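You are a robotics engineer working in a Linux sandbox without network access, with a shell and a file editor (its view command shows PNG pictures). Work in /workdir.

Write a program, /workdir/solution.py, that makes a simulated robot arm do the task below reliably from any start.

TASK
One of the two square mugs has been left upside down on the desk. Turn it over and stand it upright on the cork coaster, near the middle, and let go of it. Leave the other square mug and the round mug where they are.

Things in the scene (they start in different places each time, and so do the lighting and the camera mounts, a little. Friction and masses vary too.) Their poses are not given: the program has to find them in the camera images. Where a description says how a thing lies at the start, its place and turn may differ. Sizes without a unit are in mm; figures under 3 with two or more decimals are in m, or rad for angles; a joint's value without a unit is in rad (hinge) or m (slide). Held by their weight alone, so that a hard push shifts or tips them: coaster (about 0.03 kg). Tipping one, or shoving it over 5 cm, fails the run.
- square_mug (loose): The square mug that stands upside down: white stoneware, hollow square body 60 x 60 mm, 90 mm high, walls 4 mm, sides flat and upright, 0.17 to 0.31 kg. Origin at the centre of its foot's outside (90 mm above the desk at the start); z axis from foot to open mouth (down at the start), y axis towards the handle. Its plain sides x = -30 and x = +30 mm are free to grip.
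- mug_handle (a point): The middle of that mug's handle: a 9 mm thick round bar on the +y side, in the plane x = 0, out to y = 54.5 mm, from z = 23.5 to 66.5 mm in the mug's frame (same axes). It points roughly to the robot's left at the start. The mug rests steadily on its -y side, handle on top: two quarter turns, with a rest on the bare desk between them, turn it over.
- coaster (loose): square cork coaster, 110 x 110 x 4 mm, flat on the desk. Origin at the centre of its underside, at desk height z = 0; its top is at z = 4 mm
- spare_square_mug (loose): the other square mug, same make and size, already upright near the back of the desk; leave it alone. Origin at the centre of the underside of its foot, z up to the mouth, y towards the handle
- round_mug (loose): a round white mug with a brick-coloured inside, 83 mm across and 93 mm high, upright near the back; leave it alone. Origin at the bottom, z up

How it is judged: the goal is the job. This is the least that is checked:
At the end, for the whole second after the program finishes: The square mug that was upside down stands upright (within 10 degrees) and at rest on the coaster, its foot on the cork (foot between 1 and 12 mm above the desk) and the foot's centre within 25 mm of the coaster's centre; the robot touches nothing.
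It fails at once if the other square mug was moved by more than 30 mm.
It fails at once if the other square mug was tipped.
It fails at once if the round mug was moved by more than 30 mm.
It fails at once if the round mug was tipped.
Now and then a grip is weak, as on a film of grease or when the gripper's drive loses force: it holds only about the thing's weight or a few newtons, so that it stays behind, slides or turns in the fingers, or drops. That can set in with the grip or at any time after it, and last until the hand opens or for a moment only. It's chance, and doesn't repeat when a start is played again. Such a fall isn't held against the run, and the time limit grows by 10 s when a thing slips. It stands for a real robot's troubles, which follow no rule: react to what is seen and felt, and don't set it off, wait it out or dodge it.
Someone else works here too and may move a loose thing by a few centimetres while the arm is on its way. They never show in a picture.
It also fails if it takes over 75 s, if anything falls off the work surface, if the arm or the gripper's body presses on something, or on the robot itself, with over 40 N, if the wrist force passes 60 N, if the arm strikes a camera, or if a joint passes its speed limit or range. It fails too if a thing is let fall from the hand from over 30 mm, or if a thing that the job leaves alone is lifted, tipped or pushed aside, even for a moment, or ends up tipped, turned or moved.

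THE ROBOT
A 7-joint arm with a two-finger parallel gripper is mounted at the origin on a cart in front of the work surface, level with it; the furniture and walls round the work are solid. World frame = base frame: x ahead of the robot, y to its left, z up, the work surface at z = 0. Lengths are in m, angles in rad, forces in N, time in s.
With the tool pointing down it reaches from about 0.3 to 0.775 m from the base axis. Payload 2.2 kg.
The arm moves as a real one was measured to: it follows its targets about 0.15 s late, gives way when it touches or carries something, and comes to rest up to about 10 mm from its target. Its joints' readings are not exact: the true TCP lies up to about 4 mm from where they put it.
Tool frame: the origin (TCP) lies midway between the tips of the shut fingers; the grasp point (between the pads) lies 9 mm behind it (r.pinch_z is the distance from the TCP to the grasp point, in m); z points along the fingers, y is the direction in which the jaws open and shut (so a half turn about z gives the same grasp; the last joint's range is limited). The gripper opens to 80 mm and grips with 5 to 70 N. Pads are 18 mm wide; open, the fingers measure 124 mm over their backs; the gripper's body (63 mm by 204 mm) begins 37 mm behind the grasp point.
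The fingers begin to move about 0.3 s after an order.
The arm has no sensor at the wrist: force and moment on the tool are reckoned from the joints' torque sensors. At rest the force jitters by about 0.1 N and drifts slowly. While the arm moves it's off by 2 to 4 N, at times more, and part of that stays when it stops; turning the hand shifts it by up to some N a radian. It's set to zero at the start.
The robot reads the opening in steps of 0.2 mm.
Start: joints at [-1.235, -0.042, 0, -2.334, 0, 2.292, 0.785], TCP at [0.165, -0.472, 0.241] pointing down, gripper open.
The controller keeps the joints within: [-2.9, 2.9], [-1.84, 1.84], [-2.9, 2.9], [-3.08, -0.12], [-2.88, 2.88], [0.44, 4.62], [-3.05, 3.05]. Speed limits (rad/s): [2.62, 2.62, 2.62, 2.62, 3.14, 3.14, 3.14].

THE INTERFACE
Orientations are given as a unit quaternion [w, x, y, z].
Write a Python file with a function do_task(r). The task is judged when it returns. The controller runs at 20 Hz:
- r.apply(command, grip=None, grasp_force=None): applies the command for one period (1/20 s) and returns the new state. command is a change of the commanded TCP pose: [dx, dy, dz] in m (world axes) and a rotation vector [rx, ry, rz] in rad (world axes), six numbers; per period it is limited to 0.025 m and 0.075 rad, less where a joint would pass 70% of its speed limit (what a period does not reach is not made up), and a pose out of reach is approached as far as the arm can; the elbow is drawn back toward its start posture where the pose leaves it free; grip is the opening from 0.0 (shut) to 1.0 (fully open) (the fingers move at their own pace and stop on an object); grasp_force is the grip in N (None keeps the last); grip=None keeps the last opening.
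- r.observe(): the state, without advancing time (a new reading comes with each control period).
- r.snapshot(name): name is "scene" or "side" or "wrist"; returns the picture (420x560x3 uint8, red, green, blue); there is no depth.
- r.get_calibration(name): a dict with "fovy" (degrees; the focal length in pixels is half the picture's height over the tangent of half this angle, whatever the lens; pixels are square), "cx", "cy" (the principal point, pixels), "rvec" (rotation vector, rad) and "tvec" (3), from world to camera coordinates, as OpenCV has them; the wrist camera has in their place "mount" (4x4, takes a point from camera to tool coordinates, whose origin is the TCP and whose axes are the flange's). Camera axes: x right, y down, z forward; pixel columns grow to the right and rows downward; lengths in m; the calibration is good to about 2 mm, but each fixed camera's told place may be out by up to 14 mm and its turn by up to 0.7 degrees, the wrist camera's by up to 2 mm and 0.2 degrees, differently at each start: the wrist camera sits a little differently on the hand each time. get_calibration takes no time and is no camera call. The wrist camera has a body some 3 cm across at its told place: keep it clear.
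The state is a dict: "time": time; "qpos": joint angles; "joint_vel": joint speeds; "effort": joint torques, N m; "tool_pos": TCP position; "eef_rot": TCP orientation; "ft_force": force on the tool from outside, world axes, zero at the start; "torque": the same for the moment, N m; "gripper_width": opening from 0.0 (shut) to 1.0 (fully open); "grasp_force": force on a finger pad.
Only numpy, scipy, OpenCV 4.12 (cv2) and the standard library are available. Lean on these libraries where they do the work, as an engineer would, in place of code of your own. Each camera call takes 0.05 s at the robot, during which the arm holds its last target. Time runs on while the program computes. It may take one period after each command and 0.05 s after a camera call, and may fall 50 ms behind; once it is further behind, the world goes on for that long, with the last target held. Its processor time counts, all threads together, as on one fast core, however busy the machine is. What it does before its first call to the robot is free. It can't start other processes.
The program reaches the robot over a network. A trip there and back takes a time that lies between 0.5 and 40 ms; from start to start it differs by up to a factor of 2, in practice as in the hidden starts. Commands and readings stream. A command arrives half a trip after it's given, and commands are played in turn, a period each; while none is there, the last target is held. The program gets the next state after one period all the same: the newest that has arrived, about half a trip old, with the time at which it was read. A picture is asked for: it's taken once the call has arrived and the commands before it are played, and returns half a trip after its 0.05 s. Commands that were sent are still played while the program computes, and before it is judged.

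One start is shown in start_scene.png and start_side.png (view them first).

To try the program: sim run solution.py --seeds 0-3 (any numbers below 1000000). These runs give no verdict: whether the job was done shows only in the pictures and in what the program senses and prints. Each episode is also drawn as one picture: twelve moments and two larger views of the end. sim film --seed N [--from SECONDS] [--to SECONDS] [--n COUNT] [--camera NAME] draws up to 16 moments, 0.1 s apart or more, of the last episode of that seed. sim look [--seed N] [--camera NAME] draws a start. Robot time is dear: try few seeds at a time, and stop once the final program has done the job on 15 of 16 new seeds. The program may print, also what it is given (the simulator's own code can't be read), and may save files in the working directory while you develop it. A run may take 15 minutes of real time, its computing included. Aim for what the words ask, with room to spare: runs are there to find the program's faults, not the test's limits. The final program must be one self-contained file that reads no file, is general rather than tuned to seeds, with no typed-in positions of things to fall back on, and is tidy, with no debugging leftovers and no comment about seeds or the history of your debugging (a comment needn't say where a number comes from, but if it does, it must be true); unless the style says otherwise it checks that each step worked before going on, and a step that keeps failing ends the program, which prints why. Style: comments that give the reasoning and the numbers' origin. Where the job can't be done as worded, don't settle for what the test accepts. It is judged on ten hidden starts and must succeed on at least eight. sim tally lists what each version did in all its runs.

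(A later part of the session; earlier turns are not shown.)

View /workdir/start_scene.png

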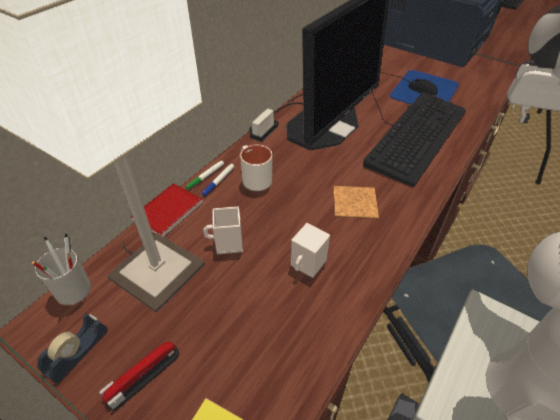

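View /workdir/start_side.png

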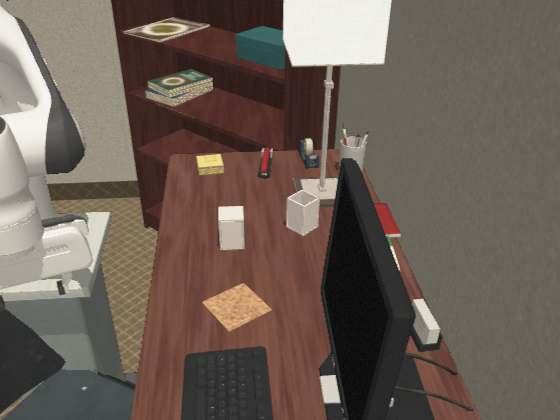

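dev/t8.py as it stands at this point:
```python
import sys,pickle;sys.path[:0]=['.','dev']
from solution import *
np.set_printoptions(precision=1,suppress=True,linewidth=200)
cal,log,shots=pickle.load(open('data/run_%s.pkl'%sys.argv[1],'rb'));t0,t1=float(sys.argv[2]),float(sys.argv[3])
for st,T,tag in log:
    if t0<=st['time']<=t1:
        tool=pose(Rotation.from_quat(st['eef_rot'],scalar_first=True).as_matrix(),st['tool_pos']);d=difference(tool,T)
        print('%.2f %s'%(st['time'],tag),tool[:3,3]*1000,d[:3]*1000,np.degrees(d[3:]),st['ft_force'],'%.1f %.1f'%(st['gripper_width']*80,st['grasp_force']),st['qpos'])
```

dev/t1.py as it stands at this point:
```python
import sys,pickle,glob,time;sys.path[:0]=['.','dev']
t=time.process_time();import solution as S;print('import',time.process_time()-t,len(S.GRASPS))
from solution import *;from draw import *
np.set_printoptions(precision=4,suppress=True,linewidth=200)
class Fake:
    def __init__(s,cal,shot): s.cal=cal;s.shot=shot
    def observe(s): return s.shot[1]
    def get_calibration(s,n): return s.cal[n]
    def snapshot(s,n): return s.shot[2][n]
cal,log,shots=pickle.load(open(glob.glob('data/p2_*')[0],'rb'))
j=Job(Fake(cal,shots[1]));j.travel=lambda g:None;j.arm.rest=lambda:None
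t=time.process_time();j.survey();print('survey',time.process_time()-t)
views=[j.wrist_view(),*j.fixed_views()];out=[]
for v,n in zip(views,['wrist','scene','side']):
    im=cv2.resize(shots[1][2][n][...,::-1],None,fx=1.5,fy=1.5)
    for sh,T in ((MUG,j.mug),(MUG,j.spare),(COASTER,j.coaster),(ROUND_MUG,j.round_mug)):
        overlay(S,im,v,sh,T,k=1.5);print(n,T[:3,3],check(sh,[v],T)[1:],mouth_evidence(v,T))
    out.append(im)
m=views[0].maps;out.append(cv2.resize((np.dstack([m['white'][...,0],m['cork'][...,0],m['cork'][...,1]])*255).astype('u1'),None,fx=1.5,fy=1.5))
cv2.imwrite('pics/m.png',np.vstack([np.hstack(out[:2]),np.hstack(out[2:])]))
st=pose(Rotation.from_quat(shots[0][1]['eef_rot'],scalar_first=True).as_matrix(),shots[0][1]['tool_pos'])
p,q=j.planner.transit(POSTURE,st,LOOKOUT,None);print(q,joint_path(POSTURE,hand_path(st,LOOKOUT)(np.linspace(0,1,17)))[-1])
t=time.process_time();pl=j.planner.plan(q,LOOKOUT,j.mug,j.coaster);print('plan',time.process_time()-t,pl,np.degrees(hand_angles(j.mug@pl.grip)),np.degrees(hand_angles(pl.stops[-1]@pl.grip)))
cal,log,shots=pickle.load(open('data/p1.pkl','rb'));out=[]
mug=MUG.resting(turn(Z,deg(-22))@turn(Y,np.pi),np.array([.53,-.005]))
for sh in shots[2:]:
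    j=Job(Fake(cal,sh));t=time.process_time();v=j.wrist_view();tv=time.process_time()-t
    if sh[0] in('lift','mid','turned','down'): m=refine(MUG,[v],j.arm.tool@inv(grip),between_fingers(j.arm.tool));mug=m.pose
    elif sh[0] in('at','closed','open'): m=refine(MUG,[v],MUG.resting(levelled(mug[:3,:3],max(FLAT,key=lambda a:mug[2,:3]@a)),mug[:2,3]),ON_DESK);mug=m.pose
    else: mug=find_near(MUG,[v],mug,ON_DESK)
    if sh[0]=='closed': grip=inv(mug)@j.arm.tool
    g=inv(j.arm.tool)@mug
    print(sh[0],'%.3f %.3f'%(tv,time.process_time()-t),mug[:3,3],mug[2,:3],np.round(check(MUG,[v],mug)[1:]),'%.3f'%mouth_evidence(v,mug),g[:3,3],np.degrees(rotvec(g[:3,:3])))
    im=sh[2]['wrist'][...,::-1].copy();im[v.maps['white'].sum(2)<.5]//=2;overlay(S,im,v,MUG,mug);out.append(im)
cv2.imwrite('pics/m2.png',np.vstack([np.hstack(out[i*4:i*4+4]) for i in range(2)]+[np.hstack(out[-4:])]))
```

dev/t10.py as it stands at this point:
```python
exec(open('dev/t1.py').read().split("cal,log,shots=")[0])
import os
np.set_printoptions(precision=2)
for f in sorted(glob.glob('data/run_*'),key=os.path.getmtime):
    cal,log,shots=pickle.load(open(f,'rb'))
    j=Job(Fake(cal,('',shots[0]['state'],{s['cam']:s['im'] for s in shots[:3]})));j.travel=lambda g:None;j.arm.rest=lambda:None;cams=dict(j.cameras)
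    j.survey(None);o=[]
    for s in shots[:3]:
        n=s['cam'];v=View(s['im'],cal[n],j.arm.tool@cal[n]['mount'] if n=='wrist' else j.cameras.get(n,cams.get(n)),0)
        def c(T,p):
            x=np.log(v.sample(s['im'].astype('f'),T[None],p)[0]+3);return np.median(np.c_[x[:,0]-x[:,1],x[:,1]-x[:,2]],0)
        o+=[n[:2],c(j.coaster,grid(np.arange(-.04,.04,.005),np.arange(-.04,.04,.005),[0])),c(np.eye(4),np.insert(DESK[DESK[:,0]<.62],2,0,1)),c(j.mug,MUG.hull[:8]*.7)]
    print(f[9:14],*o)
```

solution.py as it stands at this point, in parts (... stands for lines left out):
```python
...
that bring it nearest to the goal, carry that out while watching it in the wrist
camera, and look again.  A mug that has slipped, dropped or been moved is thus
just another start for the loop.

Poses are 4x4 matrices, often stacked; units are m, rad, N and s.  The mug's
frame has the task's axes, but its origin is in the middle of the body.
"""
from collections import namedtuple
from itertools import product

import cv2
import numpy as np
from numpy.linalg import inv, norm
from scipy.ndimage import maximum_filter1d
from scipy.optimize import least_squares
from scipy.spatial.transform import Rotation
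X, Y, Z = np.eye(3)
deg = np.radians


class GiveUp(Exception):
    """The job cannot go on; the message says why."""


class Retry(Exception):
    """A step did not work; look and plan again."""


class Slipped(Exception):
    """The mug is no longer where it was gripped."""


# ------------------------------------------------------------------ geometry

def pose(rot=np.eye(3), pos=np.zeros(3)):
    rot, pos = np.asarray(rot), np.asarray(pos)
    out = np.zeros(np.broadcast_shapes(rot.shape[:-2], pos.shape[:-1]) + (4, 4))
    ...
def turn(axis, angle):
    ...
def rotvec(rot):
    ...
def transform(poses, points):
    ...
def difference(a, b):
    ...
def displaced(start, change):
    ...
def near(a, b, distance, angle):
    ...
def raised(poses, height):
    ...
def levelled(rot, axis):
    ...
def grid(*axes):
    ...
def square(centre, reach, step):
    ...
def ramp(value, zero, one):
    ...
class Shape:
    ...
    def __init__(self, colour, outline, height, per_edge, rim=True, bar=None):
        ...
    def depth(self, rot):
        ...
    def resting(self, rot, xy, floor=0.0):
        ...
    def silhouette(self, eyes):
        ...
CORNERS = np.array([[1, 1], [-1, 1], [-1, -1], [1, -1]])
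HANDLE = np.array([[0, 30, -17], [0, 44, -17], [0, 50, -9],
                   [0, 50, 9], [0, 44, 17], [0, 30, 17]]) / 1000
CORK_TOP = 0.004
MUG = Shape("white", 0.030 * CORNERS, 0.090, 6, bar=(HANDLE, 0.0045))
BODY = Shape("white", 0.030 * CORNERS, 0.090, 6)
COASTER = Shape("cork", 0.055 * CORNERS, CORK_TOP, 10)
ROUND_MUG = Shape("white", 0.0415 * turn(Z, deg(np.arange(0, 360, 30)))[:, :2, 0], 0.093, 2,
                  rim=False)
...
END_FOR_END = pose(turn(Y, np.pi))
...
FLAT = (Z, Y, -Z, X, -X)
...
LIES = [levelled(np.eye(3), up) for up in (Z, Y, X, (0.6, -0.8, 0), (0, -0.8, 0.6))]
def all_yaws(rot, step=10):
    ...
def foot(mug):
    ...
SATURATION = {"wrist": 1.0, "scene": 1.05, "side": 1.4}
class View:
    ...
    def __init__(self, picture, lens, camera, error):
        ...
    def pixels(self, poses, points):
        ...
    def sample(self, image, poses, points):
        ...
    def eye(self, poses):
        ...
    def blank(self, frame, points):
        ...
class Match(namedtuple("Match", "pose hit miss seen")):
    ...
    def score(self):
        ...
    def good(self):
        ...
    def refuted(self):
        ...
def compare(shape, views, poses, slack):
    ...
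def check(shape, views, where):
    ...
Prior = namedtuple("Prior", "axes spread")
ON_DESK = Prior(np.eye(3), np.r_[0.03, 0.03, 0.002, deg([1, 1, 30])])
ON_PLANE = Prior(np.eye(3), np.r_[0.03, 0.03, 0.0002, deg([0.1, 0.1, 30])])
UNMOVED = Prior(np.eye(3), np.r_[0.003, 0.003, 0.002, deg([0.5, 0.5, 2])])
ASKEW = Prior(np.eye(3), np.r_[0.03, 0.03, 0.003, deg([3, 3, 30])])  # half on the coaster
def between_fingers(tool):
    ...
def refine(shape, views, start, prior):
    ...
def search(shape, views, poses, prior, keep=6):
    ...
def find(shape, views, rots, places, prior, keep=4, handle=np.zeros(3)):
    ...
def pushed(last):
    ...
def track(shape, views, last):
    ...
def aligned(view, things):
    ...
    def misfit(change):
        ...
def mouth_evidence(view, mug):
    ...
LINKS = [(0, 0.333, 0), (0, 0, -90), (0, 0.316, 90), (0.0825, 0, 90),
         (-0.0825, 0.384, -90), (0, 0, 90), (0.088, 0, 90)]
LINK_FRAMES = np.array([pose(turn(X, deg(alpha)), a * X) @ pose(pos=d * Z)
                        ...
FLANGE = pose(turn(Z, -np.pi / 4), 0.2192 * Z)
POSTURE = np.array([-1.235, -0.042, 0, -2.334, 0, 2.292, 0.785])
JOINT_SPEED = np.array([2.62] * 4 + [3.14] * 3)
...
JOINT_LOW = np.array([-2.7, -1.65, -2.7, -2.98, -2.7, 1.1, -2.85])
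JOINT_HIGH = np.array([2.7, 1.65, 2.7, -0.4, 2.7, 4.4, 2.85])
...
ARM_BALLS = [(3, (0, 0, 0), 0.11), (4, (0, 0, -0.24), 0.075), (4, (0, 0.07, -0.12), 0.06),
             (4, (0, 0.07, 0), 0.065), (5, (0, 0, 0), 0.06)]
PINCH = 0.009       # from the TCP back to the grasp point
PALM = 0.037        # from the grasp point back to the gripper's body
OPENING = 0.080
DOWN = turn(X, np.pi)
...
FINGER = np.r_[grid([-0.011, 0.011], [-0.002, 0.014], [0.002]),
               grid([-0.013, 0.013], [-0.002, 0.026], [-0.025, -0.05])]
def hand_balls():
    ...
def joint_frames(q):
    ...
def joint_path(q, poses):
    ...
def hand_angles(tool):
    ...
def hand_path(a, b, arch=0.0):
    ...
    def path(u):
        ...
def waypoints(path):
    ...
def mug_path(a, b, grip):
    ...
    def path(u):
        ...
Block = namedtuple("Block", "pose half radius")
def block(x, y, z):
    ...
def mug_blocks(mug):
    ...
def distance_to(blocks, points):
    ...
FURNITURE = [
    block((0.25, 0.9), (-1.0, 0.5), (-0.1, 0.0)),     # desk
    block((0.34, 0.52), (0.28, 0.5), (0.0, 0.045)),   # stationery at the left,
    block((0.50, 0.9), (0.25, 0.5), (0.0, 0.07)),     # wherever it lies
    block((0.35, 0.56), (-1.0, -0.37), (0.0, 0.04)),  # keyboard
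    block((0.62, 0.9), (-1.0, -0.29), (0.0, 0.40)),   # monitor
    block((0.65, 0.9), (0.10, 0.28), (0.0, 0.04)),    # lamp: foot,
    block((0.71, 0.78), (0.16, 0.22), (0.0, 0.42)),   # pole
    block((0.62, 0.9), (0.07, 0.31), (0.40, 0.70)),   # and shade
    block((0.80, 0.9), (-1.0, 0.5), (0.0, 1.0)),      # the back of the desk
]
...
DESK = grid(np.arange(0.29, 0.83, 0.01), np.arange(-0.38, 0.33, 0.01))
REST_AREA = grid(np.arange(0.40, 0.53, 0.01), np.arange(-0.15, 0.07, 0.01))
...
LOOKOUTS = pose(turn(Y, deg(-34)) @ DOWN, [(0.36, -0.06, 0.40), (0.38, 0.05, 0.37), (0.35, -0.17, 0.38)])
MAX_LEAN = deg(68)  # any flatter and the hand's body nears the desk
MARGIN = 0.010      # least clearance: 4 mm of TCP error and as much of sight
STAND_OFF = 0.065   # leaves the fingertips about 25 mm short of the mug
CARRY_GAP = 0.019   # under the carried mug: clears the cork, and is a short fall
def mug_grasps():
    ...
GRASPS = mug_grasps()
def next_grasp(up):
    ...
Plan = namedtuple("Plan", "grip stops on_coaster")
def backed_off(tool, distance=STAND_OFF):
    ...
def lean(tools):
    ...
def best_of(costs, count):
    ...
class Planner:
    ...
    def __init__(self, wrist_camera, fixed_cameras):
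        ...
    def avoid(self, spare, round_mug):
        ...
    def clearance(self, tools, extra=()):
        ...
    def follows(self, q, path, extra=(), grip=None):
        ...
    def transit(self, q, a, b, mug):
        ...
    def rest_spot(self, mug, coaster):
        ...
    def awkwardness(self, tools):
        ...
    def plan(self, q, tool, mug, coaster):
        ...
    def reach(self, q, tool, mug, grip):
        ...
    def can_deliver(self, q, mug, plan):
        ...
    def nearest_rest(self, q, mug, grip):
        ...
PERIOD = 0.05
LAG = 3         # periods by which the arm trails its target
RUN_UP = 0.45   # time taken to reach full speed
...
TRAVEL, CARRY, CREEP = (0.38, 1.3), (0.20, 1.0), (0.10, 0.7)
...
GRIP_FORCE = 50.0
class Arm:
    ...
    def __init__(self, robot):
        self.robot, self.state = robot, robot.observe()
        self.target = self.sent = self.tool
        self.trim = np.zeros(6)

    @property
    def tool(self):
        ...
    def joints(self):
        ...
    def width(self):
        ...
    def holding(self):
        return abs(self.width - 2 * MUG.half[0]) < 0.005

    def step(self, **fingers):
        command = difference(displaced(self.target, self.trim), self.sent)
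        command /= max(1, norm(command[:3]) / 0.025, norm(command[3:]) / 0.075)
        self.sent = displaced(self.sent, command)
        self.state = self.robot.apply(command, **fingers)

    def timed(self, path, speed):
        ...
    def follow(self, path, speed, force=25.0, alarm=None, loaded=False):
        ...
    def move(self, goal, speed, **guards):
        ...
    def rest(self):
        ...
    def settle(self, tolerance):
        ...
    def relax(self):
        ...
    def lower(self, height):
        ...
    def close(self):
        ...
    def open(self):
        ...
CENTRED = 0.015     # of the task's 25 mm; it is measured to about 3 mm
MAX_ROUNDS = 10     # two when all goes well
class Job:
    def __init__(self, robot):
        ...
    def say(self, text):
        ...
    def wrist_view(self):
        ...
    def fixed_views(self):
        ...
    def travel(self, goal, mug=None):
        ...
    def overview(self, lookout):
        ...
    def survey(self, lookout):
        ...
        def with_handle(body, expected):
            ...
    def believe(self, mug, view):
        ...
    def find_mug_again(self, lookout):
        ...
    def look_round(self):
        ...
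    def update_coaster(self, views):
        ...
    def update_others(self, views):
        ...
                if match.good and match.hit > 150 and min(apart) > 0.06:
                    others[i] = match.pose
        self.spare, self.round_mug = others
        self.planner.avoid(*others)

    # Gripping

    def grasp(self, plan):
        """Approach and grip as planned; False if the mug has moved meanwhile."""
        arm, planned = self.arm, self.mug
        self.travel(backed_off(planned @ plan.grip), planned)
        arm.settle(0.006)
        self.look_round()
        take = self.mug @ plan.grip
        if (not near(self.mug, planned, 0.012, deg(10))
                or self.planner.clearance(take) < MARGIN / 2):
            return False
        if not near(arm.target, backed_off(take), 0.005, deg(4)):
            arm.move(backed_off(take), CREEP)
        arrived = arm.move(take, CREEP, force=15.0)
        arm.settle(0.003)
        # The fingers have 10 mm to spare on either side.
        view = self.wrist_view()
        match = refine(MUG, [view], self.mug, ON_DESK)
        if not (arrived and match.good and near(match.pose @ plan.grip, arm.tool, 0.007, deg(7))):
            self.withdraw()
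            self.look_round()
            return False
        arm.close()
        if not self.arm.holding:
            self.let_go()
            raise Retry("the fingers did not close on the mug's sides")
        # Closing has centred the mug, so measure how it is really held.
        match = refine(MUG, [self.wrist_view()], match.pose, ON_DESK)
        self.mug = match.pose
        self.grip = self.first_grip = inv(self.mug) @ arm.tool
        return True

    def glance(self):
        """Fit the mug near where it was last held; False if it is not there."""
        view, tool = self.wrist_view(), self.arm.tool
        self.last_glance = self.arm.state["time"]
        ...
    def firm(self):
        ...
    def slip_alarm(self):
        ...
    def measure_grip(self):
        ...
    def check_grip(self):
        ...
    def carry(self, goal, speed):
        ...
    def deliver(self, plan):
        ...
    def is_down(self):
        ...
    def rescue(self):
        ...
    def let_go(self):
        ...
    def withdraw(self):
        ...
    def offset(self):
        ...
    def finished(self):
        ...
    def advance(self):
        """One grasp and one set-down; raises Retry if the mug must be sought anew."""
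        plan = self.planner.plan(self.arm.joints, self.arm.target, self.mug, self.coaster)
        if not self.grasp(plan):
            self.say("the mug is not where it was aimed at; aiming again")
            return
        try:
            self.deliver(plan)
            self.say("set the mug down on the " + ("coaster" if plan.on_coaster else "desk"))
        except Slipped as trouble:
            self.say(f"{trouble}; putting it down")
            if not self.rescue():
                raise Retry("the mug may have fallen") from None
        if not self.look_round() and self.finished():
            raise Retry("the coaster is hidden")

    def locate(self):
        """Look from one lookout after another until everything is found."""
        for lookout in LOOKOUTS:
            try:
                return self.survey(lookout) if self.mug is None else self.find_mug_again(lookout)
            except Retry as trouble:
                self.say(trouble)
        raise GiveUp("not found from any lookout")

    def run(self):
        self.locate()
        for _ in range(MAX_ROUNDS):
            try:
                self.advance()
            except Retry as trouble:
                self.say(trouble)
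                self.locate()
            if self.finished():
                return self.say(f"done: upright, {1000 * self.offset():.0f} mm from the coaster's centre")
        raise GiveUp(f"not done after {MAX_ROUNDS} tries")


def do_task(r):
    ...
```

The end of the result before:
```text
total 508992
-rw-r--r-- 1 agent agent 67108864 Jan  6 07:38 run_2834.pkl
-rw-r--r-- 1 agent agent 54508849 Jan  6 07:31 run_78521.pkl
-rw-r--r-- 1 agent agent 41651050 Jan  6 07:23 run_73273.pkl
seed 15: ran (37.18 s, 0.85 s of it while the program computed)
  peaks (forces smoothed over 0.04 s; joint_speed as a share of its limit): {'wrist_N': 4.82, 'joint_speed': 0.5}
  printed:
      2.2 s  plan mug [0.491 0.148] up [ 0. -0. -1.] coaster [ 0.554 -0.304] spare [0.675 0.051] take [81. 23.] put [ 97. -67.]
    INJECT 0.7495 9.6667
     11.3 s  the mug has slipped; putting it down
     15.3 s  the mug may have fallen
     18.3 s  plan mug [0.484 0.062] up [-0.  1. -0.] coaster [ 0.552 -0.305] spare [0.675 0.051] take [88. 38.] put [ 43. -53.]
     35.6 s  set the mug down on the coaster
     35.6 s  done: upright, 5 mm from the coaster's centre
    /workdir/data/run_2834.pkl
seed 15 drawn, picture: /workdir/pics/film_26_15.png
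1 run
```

```bash
cd /workdir; python3 dev/show.py 2834 9 28; python3 dev/t8.py 2834 21.5 25.5 | cut -c1-125 | awk 'NR%2'
```

View /workdir/pics/m.png

View /workdir/pics/film_26_15.png

```text
9.32 glance w59.3 f50  M [498.1 151.5  58.6] hit 382 miss 0 seen 404 d 0.0 0.0 low 12.5 tilt 1.7 ev 0.000
9.78 glance w59.7 f5  M [496.5 145.7  65.4] hit 383 miss 0 seen 405 d 0.3 0.4 low 18.4 tilt 3.5 ev 0.000
10.25 glance w59.7 f5  M [490.  120.4  70.3] hit 384 miss 0 seen 406 d 0.2 0.0 low 16.7 tilt 22.3 ev 0.000
10.72 glance w60.0 f0  M [485.1 103.4  54.6] hit 517 miss 0 seen 536 d 17.9 1.0 low 0.6 tilt 39.9 ev 0.032
11.24 glance w60.0 f0  M [484.   78.4  14.5] hit 350 miss 162 seen 629 d 50.7 45.1 low -30.6 tilt 0.2 ev -0.014
11.31 measure_grip w60.0 f0  M [483.1  33.6  45.2] hit 221 miss 37 seen 552 d 28.4 47.6 low -8.9 tilt 28.7 ev 0.000
11.58 measure_grip w60.0 f0  M [483.1  33.4  45.3] hit 223 miss 37 seen 553 d 28.3 47.6 low -8.7 tilt 28.8 ev 0.000
18.27 overview w80.0 f0  M [483.7  62.   28.3] hit 499 miss 0 seen 499 d 4.5 2.5 low -1.9 tilt 0.2 ev 0.000 C [ 552.3 -304.5    1.2] hit 541 miss 1 seen 542 d 3.9 1.8
21.58 look_round w80.0 f0  M [485.2  63.8  29.3] hit 610 miss 0 seen 635 d 14.4 1.0 low -1.4 tilt 0.9 ev 0.267 C [ 554.9 -304.8    4.3] hit 355 miss 1 seen 358 d 3.5 0.8
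23.54 grasp w80.0 f0  M [484.5  64.4  29.3] hit 479 miss 0 seen 706 d 0.9 0.4 low -1.7 tilt 1.3 ev 0.313
24.26 grasp w59.3 f50  M [482.7  64.4  29.3] hit 528 miss 0 seen 749 d 1.8 0.3 low -1.6 tilt 1.2 ev 0.323
24.38 glance w59.3 f50  M [482.9  64.4  29.3] hit 493 miss 0 seen 750 d 0.1 0.3 low -1.4 tilt 0.9 ev 0.314
24.85 glance w59.3 f50  M [484.9  63.4  31.5] hit 493 miss 0 seen 749 d 0.1 0.1 low 0.4 tilt 1.3 ev 0.317
25.42 glance w59.3 f50  M [490.   64.5  43.4] hit 465 miss 0 seen 740 d 0.3 0.1 low 12.0 tilt 1.5 ev 0.300
25.88 glance w59.3 f50  M [490.3  64.5  51.8] hit 570 miss 0 seen 704 d 0.3 0.3 low 19.5 tilt 2.5 ev 0.322
26.36 glance w59.3 f50  M [486.3  57.2  63.5] hit 692 miss 0 seen 746 d 0.4 0.2 low 17.8 tilt 23.5 ev 0.407
26.82 glance w59.3 f50  M [479.5  59.5  70.2] hit 693 miss 0 seen 747 d 0.1 0.2 low 16.8 tilt 43.8 ev 0.494
27.29 glance w59.3 f50  M [470.2  53.5  72.5] hit 693 miss 0 seen 747 d 0.1 0.1 low 18.7 tilt 27.7 ev 0.528
27.77 glance w59.3 f50  M [463.4  52.9  65.8] hit 681 miss 0 seen 746 d 0.1 0.3 low 16.9 tilt 8.0 ev 0.687
9.4 follow | 10.8 rest | 11.8 lower | 13.1 rest | 13.5 open | 14.1 follow | 15.1 rest | 15.4 follow | 17.5 rest | 18.7 follow | 20.6 rest | 21.8 follow | 22.9 rest | 23.1 settle | 23.2 rest | 23.6 close | 24.3 follow | 25.1 rest | 25.5 follow | 28.0 rest
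21.51 rest [486.1 110.6  85.9] [ 0.3 -1.6 -3.7] [-0.1 -0.7 -0.2] [-3.5 -2.9  2.9] 80.0 0.0 [ 0.3  0.4  0.1 -2.2 -0.8  2.1  0.
21.87 follow [486.1 110.5  86.3] [ 0.3 -1.1 -2.4] [-0.4 -0.6 -0.3] [-3.8 -2.1  2.7] 80.0 0.0 [ 0.3  0.4  0.1 -2.2 -0.8  2.1  
21.97 follow [486.1 110.   86.3] [0.3 0.3 0.2] [-0.4 -0.6 -0.4] [-3.5 -2.   2.6] 80.0 0.0 [ 0.3  0.4  0.1 -2.2 -0.8  2.1  0.2
22.07 follow [486.3 108.4  86.4] [0.5 2.  4.6] [-0.5 -0.6 -0.5] [-4.2 -2.5  3.7] 80.0 0.0 [ 0.3  0.4  0.1 -2.2 -0.8  2.1  0.2
22.17 follow [486.5 105.9  86.1] [ 0.8  4.  10.4] [-0.7 -0.6 -0.6] [-4.  -3.5  3.9] 80.0 0.0 [ 0.3  0.4  0.1 -2.2 -0.8  2.1  
22.27 follow [485.8 102.3  83.4] [ 0.1  6.1 15.3] [-0.6 -0.5 -0.7] [-3.5 -2.6  3.9] 80.0 0.0 [ 0.3  0.4  0.1 -2.2 -0.8  2.1  
22.37 follow [484.3  97.4  77.3] [-1.3  6.9 16.9] [-0.4 -0.4 -0.9] [-1.7 -1.6  4. ] 80.0 0.0 [ 0.3  0.4  0.  -2.2 -0.8  2.1  
22.47 follow [483.   91.6  68.8] [-2.6  6.8 16. ] [-0.2 -0.1 -1.2] [-5.2  0.2  5.2] 80.0 0.0 [ 0.3  0.5  0.  -2.2 -0.8  2.2  
22.57 follow [482.2  85.8  60. ] [-3.4  5.6 13.2] [ 0.1  0.2 -1.6] [-3.  -1.1  2.8] 80.0 0.0 [ 0.4  0.5  0.  -2.2 -0.8  2.2  
22.67 follow [481.8  80.8  52.1] [-3.7  3.8  9.7] [ 0.2  0.4 -1.8] [-4.6 -2.   3.1] 80.0 0.0 [ 0.4  0.5 -0.  -2.2 -0.8  2.2  
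22.77 follow [482.   77.   46.3] [-3.6  1.9  6.4] [ 0.3  0.5 -1.8] [-5.1 -1.2  2.8] 80.0 0.0 [ 0.4  0.5 -0.  -2.2 -0.8  2.2  
22.87 follow [482.2  74.6  42.5] [-3.3  0.1  3.5] [ 0.3  0.5 -1.8] [-4.7 -1.4  4.2] 80.0 0.0 [ 0.4  0.5 -0.  -2.2 -0.8  2.2  
22.97 rest [482.6  73.5  40.8] [-2.9 -0.9  1.8] [ 0.2  0.4 -1.7] [-3.  -0.9  4.3] 80.0 0.0 [ 0.4  0.5 -0.1 -2.2 -0.8  2.2  0.
23.07 settle [483.2  73.4  40.7] [-2.4 -1.   1.7] [ 0.1  0.3 -1.6] [-3.5 -0.9  4. ] 80.0 0.0 [ 0.4  0.5 -0.1 -2.2 -0.8  2.2  
23.17 settle [483.8  73.9  41. ] [-1.8 -0.6  2. ] [ 0.   0.1 -1.4] [-3.3 -2.   3.5] 80.0 0.0 [ 0.4  0.5 -0.1 -2.2 -0.8  2.2  
23.27 rest [484.6  74.8  40.7] [-0.9  0.4  1.7] [ 0.1 -0.1 -0.9] [-3.9 -2.3  3.9] 80.0 0.0 [ 0.4  0.5 -0.1 -2.2 -0.8  2.2  0.
23.37 rest [485.1  75.3  40.1] [-0.4  0.9  1.1] [ 0.  -0.2 -0.4] [-4.8 -2.   1.9] 80.0 0.0 [ 0.4  0.5 -0.1 -2.2 -0.8  2.2  0.
23.47 rest [485.4  75.3  39.7] [-0.2  0.8  0.8] [-0.  -0.2 -0.2] [-5.1 -2.4  1.6] 80.0 0.0 [ 0.4  0.5 -0.1 -2.2 -0.8  2.3  0.
23.64 close [486.1  74.8  40. ] [0.5 0.4 1. ] [-0.2 -0.3  0. ] [-4.5 -2.9  1.9] 80.0 0.0 [ 0.4  0.5 -0.1 -2.2 -0.8  2.3  0.2]
23.74 close [486.3  74.7  40.1] [0.7 0.3 1.1] [-0.2 -0.4  0.1] [-3.8 -2.5  1.5] 80.0 0.0 [ 0.4  0.5 -0.1 -2.2 -0.8  2.3  0.2]
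23.84 close [486.5  74.5  40.2] [0.9 0.1 1.2] [-0.3 -0.4  0.2] [-3.1 -2.6  0.9] 80.0 0.0 [ 0.5  0.5 -0.1 -2.2 -0.8  2.3  0.2]
23.94 close [486.7  74.3  40.3] [ 1.1 -0.1  1.3] [-0.3 -0.5  0.4] [-3.6 -2.6  1. ] 75.3 0.0 [ 0.5  0.5 -0.1 -2.2 -0.8  2.3  0
24.04 close [486.9  74.2  40.4] [ 1.3 -0.3  1.4] [-0.4 -0.5  0.5] [-3.8 -2.4  0.6] 66.0 0.0 [ 0.5  0.5 -0.1 -2.2 -0.8  2.3  0
24.14 close [487.2  74.1  40.4] [ 1.7 -0.3  1.4] [-0.5 -0.6  0.6] [-3.9 -1.4  2.3] 59.3 50.0 [ 0.5  0.5 -0.1 -2.2 -0.8  2.3  
24.31 follow [487.2  74.1  40.5] [ 1.7 -0.3  1.2] [-0.6 -0.6  0.8] [-4.5 -0.9  1.4] 59.3 50.0 [ 0.5  0.5 -0.1 -2.2 -0.8  2.3 
24.48 follow [487.3  74.1  40.5] [ 1.6 -0.3 -0.7] [-0.6 -0.6  0.9] [-5.3 -1.2  1.2] 59.3 50.0 [ 0.5  0.5 -0.2 -2.2 -0.8  2.3 
24.57 follow [487.5  74.   40.6] [ 1.5 -0.3 -4.4] [-0.5 -0.5  0.8] [-5.3 -1.2 -0.6] 59.3 50.0 [ 0.5  0.5 -0.2 -2.2 -0.8  2.3 
24.68 follow [487.9  73.7  40.9] [ 1.4 -0.6 -9.9] [-0.4 -0.4  0.7] [-4.3 -1.2 -2.2] 59.3 50.0 [ 0.5  0.5 -0.2 -2.2 -0.8  2.3 
24.77 follow [488.4  73.2  41.5] [  1.5  -1.  -14.1] [-0.4 -0.3  0.6] [-4.6 -1.3 -1.9] 59.3 50.0 [ 0.5  0.5 -0.2 -2.2 -0.8  2
24.95 follow [490.8  73.9  45.8] [  3.7  -0.2 -12.7] [-0.4 -0.6  0.9] [-2.  -3.2 -0.7] 59.3 50.0 [ 0.5  0.5 -0.2 -2.2 -0.8  2
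25.05 follow [492.6  74.6  48.9] [  5.3   0.5 -10.5] [-0.3 -0.8  1. ] [-2.7 -1.5 -0.9] 59.3 50.0 [ 0.5  0.5 -0.2 -2.2 -0.8  2
25.15 rest [494.1  74.9  51.9] [ 6.9  0.8 -7.5] [-0.3 -1.   1.2] [-2.7 -2.3 -1.1] 59.3 50.0 [ 0.5  0.5 -0.2 -2.2 -0.8  2.3  0
25.25 rest [494.7  74.9  54.1] [ 7.5  0.7 -5.4] [-0.3 -1.1  1.3] [-1.5 -1.  -0.7] 59.3 50.0 [ 0.5  0.5 -0.2 -2.2 -0.8  2.3  0
25.35 rest [494.3  74.7  54.9] [ 7.1  0.5 -4.6] [-0.3 -1.   1.3] [-2.9 -1.5 -1.6] 59.3 50.0 [ 0.5  0.5 -0.2 -2.2 -0.8  2.3  0
```

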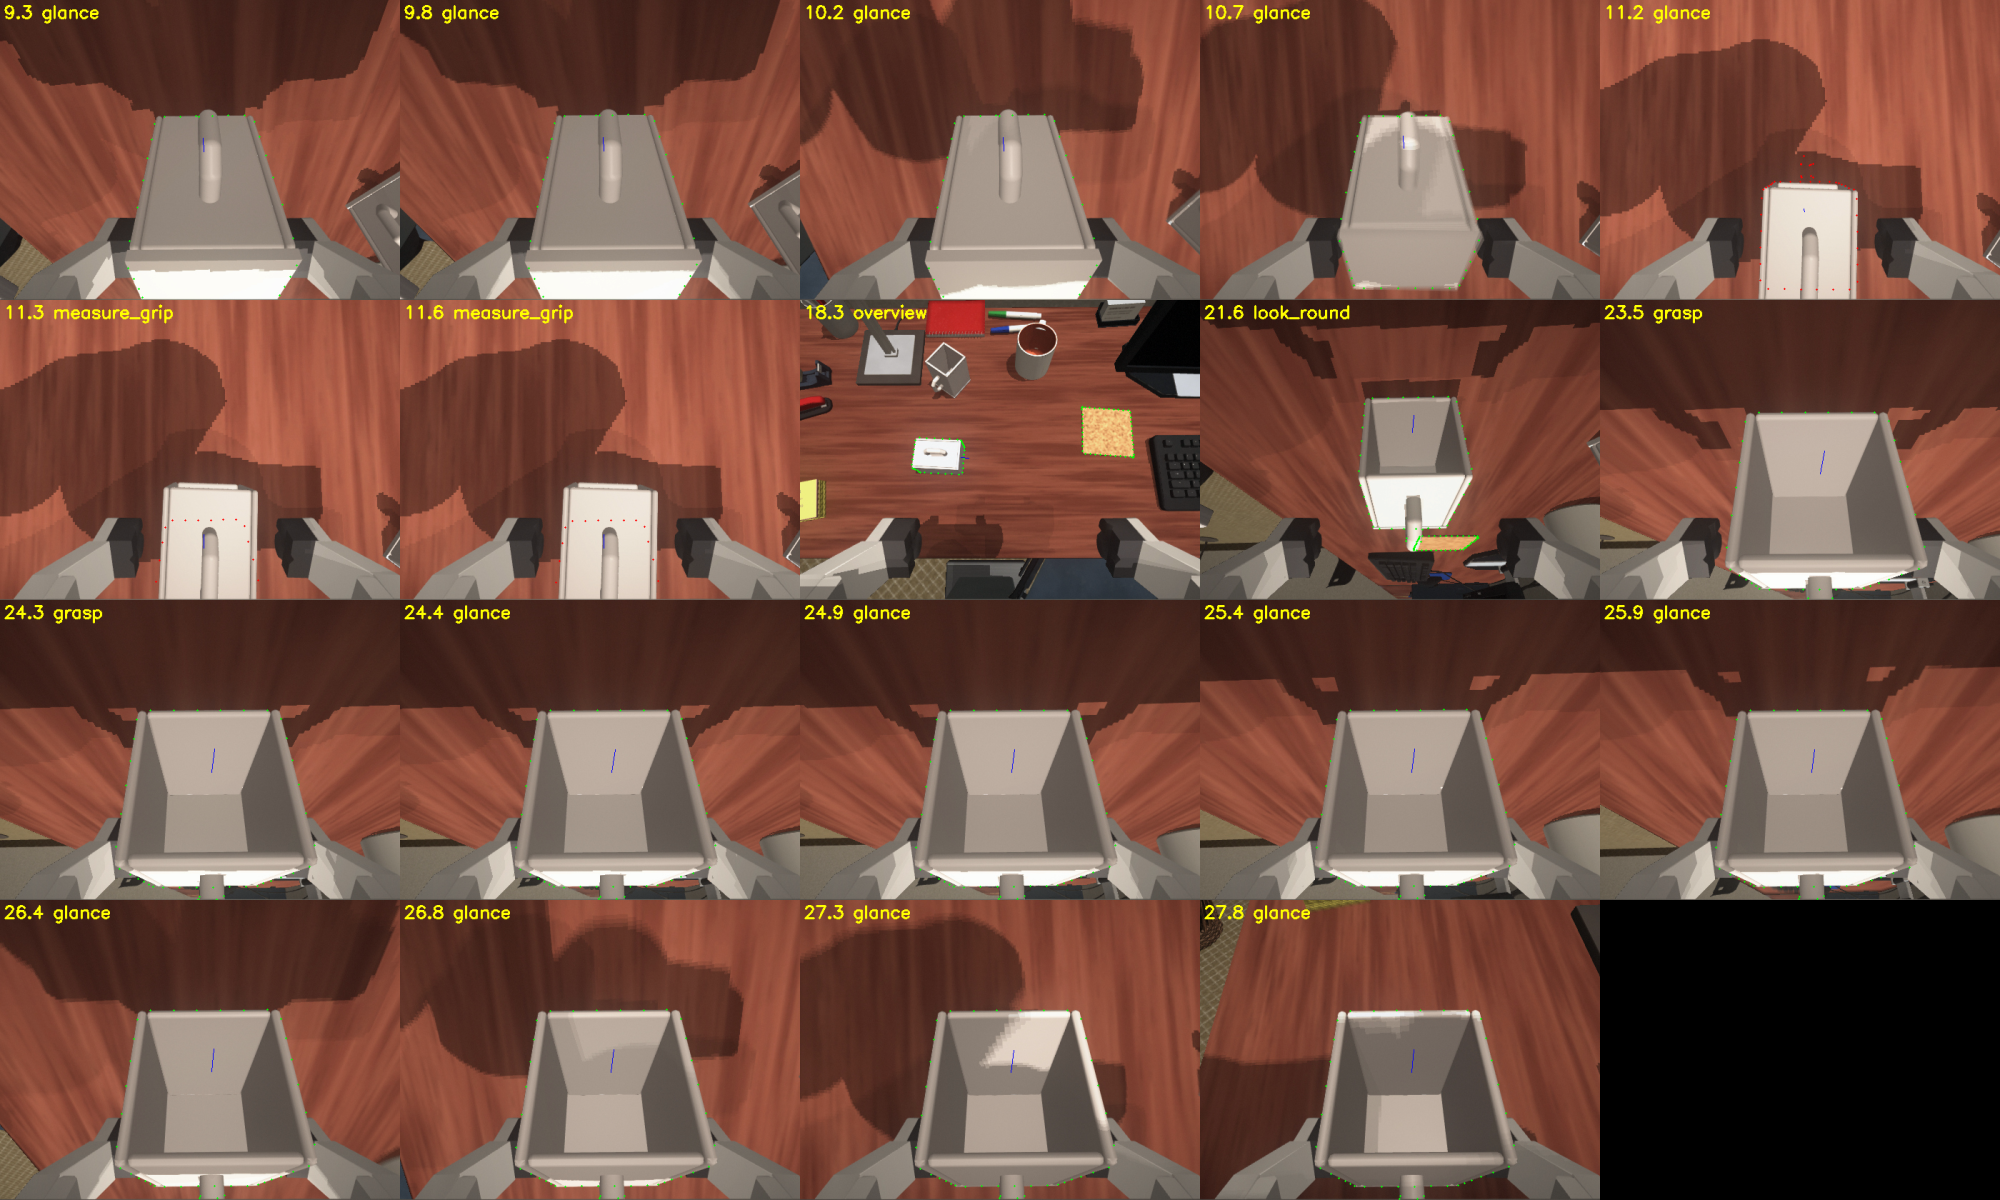

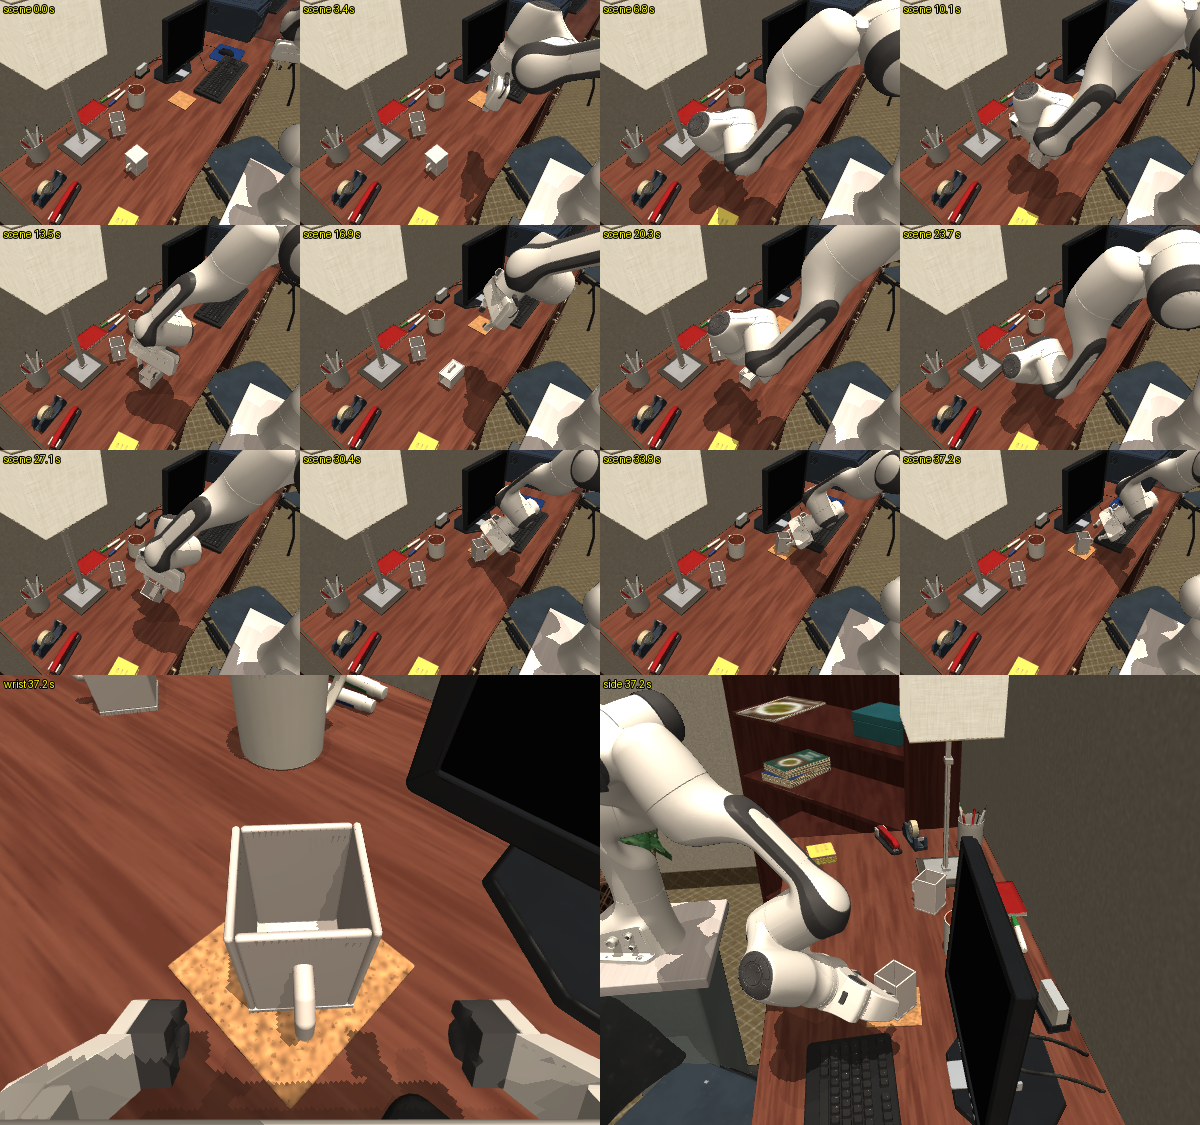

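View /workdir/pics/film_25_15.png

```bash
cd /workdir; cat > dev/t11.py <<'E'
exec(open('dev/t1.py').read().split("cal,log,shots=")[0])
import os
for f in sorted(glob.glob('data/run_*'),key=os.path.getmtime):
    cal,log,shots=pickle.load(open(f,'rb'));o=[];worst=(9,)
    for s in shots:
        if s['cam']!='wrist' or s['tag'] not in('grasp','glance'):continue
        if s['im'].ndim<3: s['im']=cv2.imdecode(s['im'],1)
        j=Job.__new__(Job);j.robot=Fake(cal,('',s['state'],{'wrist':s['im']}));j.arm=Arm(j.robot);j.lenses={'wrist':dict(cal['wrist'],saturation=1)}
        v=j.wrist_view();m=refine(MUG,[v],s['fits'][0][2],ON_DESK if s['tag']=='grasp' else between_fingers(j.arm.tool))
        if s['tag']=='grasp' and s['state']['gripper_width']>.9:o.append('%d/%d/%d'%m[1:])
        worst=min(worst,(round(m.hit/m.seen,2),round(s['state']['time'],1),round(m.miss)))
    print(f[9:14],o,worst)
E
python3 dev/t11.py
```

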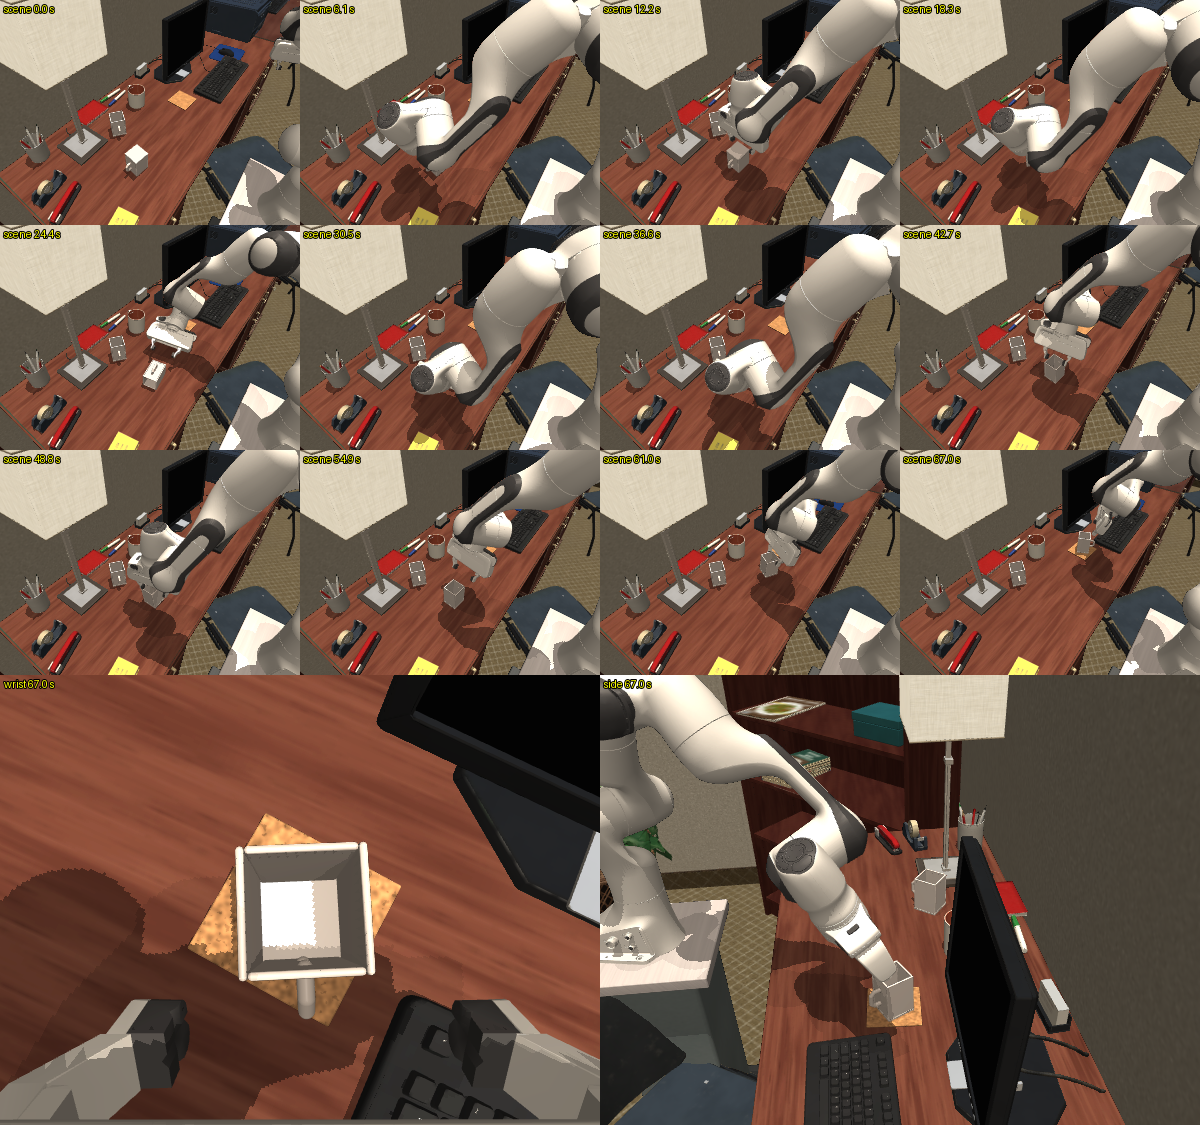

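```text
import 1.238929161 260
70900 ['425/0/425', '469/0/659'] (np.float64(0.71), 23.8, 0)
73996 ['507/0/507', '472/0/652'] (np.float64(0.72), 25.1, 0)
58722 ['517/0/579', '438/0/556'] (np.float64(0.79), 23.8, 0)
45463 ['504/0/504', '419/0/721'] (np.float64(0.58), 25.1, 0)
73273 ['426/0/498', '458/0/458', '430/0/693'] (np.float64(0.62), 36.4, 0)
37384 ['273/0/413', '673/0/855'] (np.float64(0.66), 7.6, 0)
26142 ['496/0/598', '466/0/698'] (np.float64(0.67), 21.5, 0)
44010 ['460/0/460', '445/0/636'] (np.float64(0.69), 23.3, 0)
52515 ['452/0/543', '420/0/628'] (np.float64(0.66), 23.8, 0)
72225 ['462/0/552', '446/0/496', '419/0/662'] (np.float64(0.6), 36.7, 0)
78521 ['399/0/532', '455/0/603', '429/0/626', '467/0/744'] (np.float64(0.62), 49.4, 0)
86633 ['494/0/555', '463/0/735'] (np.float64(0.63), 21.6, 0)
2834. ['466/0/490', '480/0/706'] (np.float64(0.57), 11.2, 152)
```

```bash
cd /workdir; python3 - <<'E'
s=open('solution.py').read()
def rep(a,b):
    global s
    assert s.count(a)==1,a
    s=s.replace(a,b)
def between(a,b,new):
    global s
    i=s.index(a);j=s.index(b,i);s=s[:i]+new+s[j:]
rep("from collections import namedtuple","from collections import deque, namedtuple")
rep("""        self.trim = np.zeros(6)

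""","""        self.trim = np.zeros(6)
        self.pad_forces = deque([0.0], maxlen=3)

""")
rep("""        return abs(self.width - 2 * MUG.half[0]) < 0.005
""","""        \"\"\"The pads are a mug's width apart and press on something, however weakly.\"\"\"
        return abs(self.width - 2 * MUG.half[0]) < 0.005 and max(self.pad_forces) > 0.1
""")
rep("""        self.state = self.robot.apply(command, **fingers)
""","""        self.state = self.robot.apply(command, **fingers)
        self.pad_forces.append(self.state["grasp_force"])
""")
rep('''class Retry(Exception):
    """A step did not work; look and plan again."""
''','''class Retry(Exception):
    """Something has been lost from sight; look for it and plan again."""


class Missed(Exception):
    """A grasp was broken off; the mug has been measured anew."""
''')
between("    def grasp(","        # Closing has centred",'''    def grasp(self, plan):
        """Approach and grip as planned, measuring the mug again at each stop."""
        arm, planned = self.arm, self.mug
        self.travel(backed_off(planned @ plan.grip), planned)
        arm.settle(0.006)
        self.look_round()
        take = self.mug @ plan.grip
        if not near(self.mug, planned, 0.012, deg(10)):
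            raise Missed("the mug does not lie as planned for")
        if self.planner.clearance(take) < MARGIN / 2:
            raise Missed("there is less room than planned for")
        if not near(arm.target, backed_off(take), 0.005, deg(4)):
            arm.move(backed_off(take), CREEP)
        if not arm.move(take, CREEP, force=15.0):
            self.break_off("the hand met something")
        arm.settle(0.003)
        match = refine(MUG, [self.wrist_view()], self.mug, ON_DESK)
        if not match.good:
            self.break_off("the mug is not seen between the fingers")
        # The fingers have 10 mm to spare on either side.
        if not near(match.pose @ plan.grip, arm.tool, 0.007, deg(7)):
            self.break_off("the fingers are not lined up")
        arm.close()
        if not arm.holding:
            self.let_go()
            raise Retry("the fingers did not close on the mug's sides")
''')
rep("""        self.grip = self.first_grip = inv(self.mug) @ arm.tool
        return True
""","""        self.grip = self.first_grip = inv(self.mug) @ arm.tool

    def break_off(self, reason):
        self.withdraw()
        self.look_round()
        raise Missed(reason)
""")
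rep("""        if not self.grasp(plan):
            self.say("the mug is not where it was aimed at; aiming again")
            return
""","""        self.grasp(plan)
""")
rep("""            except Retry as trouble:
                self.say(trouble)
                self.locate()""","""            except Missed as trouble:
                self.say(f"{trouble}; aiming again")
            except Retry as trouble:
                self.say(trouble)
                self.locate()""")
open('solution.py','w').write(s)
E
rm data/run_*; sim run dev/rec.py --seeds 15-19 | grep -v drawn
```

```text
seed 15: ran (45.22 s, 1.22 s of it while the program computed)
  peaks (forces smoothed over 0.04 s; joint_speed as a share of its limit): {'wrist_N': 5.16, 'joint_speed': 0.51}
  printed:
      2.2 s  plan mug [0.491 0.148] up [ 0. -0. -1.] coaster [ 0.554 -0.304] spare [0.675 0.051] take [81. 23.] put [ 97. -67.]
     15.6 s  set the mug down on the desk
     15.7 s  plan mug [0.469 0.06 ] up [-0.01  1.   -0.  ] coaster [ 0.554 -0.304] spare [0.679 0.054] take [97. 38.] put [ 37. -53.]
     23.1 s  the mug has slipped; putting it down
     25.0 s  plan mug [0.482 0.064] up [ 0.    1.   -0.01] coaster [ 0.556 -0.305] spare [0.679 0.054] take [98. 38.] put [ 38. -53.]
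     29.4 s  the fingers are not lined up; aiming again
     29.4 s  plan mug [0.482 0.064] up [ 0.    1.   -0.02] coaster [ 0.557 -0.305] spare [0.679 0.054] take [98. 38.] put [ 38. -52.]
     43.5 s  set the mug down on the coaster
     43.6 s  done: upright, 14 mm from the coaster's centre
    /workdir/data/run_2834.pkl
seed 16: ran (38.21 s, 0.67 s of it while the program computed)
  peaks (forces smoothed over 0.04 s; joint_speed as a share of its limit): {'wrist_N': 6.48, 'joint_speed': 0.51}; upsets: ['square_mug was moved 20 mm at 3.1 s']
  printed:
      2.2 s  plan mug [ 0.417 -0.116] up [ 0.01  0.01 -1.  ] coaster [ 0.386 -0.303] spare [ 0.678 -0.012] take [59. 44.] put [ 89. -45.]
      5.2 s  the mug does not lie as planned for; aiming again
      5.2 s  plan mug [ 0.438 -0.117] up [-0. -0. -1.] coaster [ 0.387 -0.303] spare [ 0.678 -0.012] take [59. 45.] put [ 89. -45.]
     10.1 s  the fingers are not lined up; aiming again
     10.1 s  plan mug [ 0.437 -0.118] up [-0.  0. -1.] coaster [ 0.386 -0.303] spare [ 0.678 -0.012] take [58. 45.] put [ 88. -45.]
     20.9 s  set the mug down on the desk
     21.0 s  plan mug [ 0.44 -0.12] up [-0.  1. -0.] coaster [ 0.385 -0.302] spare [ 0.678 -0.012] take [87. 38.] put [ 42. -53.]
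     36.5 s  set the mug down on the coaster
     36.6 s  done: upright, 8 mm from the coaster's centre
    /workdir/data/run_1431.pkl
seed 17: ran (30.98 s, 0.58 s of it while the program computed)
  peaks (forces smoothed over 0.04 s; joint_speed as a share of its limit): {'wrist_N': 6.03, 'joint_speed': 0.5}
  printed:
      2.2 s  plan mug [ 0.531 -0.063] up [ 0.01 -0.01 -1.  ] coaster [ 0.53  -0.275] spare [ 0.73  -0.004] take [86. 45.] put [ 86. -45.]
     14.7 s  set the mug down on the desk
     14.8 s  plan mug [ 0.51  -0.051] up [-0.  1. -0.] coaster [ 0.53  -0.274] spare [ 0.73  -0.004] take [86. 45.] put [ 41. -45.]
     29.4 s  set the mug down on the coaster
     29.4 s  done: upright, 11 mm from the coaster's centre
    /workdir/data/run_4412.pkl
seed 18: ran (46.78 s, 1.49 s of it while the program computed)
  peaks (forces smoothed over 0.04 s; joint_speed as a share of its limit): {'wrist_N': 8.01, 'joint_speed': 0.52}; upsets: ['square_mug was moved 35 mm at 3.7 s']
  printed:
      2.2 s  plan mug [0.541 0.058] up [-0.   -0.01 -1.  ] coaster [ 0.415 -0.225] spare [ 0.699 -0.007] take [65. 38.] put [ 95. -53.]
      5.5 s  the mug does not lie as planned for; aiming again
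      5.5 s  plan mug [0.574 0.078] up [-0.01 -0.01 -1.  ] coaster [ 0.416 -0.227] spare [ 0.703 -0.007] take [66. -7.] put [96. -8.]
     17.2 s  set the mug down on the desk
     17.3 s  plan mug [0.499 0.038] up [-0.   -0.01 -1.  ] coaster [ 0.414 -0.224] spare [ 0.703 -0.007] take [96. 45.] put [ 96. -45.]
     29.1 s  set the mug down on the desk
     29.1 s  plan mug [0.501 0.04 ] up [-0.01  1.   -0.  ] coaster [ 0.415 -0.225] spare [ 0.703 -0.007] take [95. 38.] put [ 50. -53.]
     45.1 s  set the mug down on the coaster
     45.1 s  done: upright, 9 mm from the coaster's centre
    /workdir/data/run_14133.pkl
seed 19: ran (36.19 s, 0.97 s of it while the program computed)
  peaks (forces smoothed over 0.04 s; joint_speed as a share of its limit): {'wrist_N': 16.14, 'joint_speed': 0.5}
  printed:
      2.2 s  plan mug [0.545 0.039] up [-0.   -0.01 -1.  ] coaster [ 0.471 -0.229] spare [ 0.737 -0.005] take [68. 38.] put [ 98. -53.]
     15.4 s  set the mug down on the desk
     15.4 s  plan mug [0.509 0.02 ] up [-0.  1. -0.] coaster [ 0.471 -0.229] spare [ 0.737 -0.005] take [98. 38.] put [ 53. -52.]
     20.7 s  the hand met something; aiming again
     20.7 s  plan mug [0.526 0.018] up [-0.    1.   -0.01] coaster [ 0.472 -0.228] spare [ 0.739 -0.001] take [100.  38.] put [ 55. -52.]
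     34.5 s  set the mug down on the coaster
     34.6 s  done: upright, 10 mm from the coaster's centre
    /workdir/data/run_19008.pkl
5 run
```

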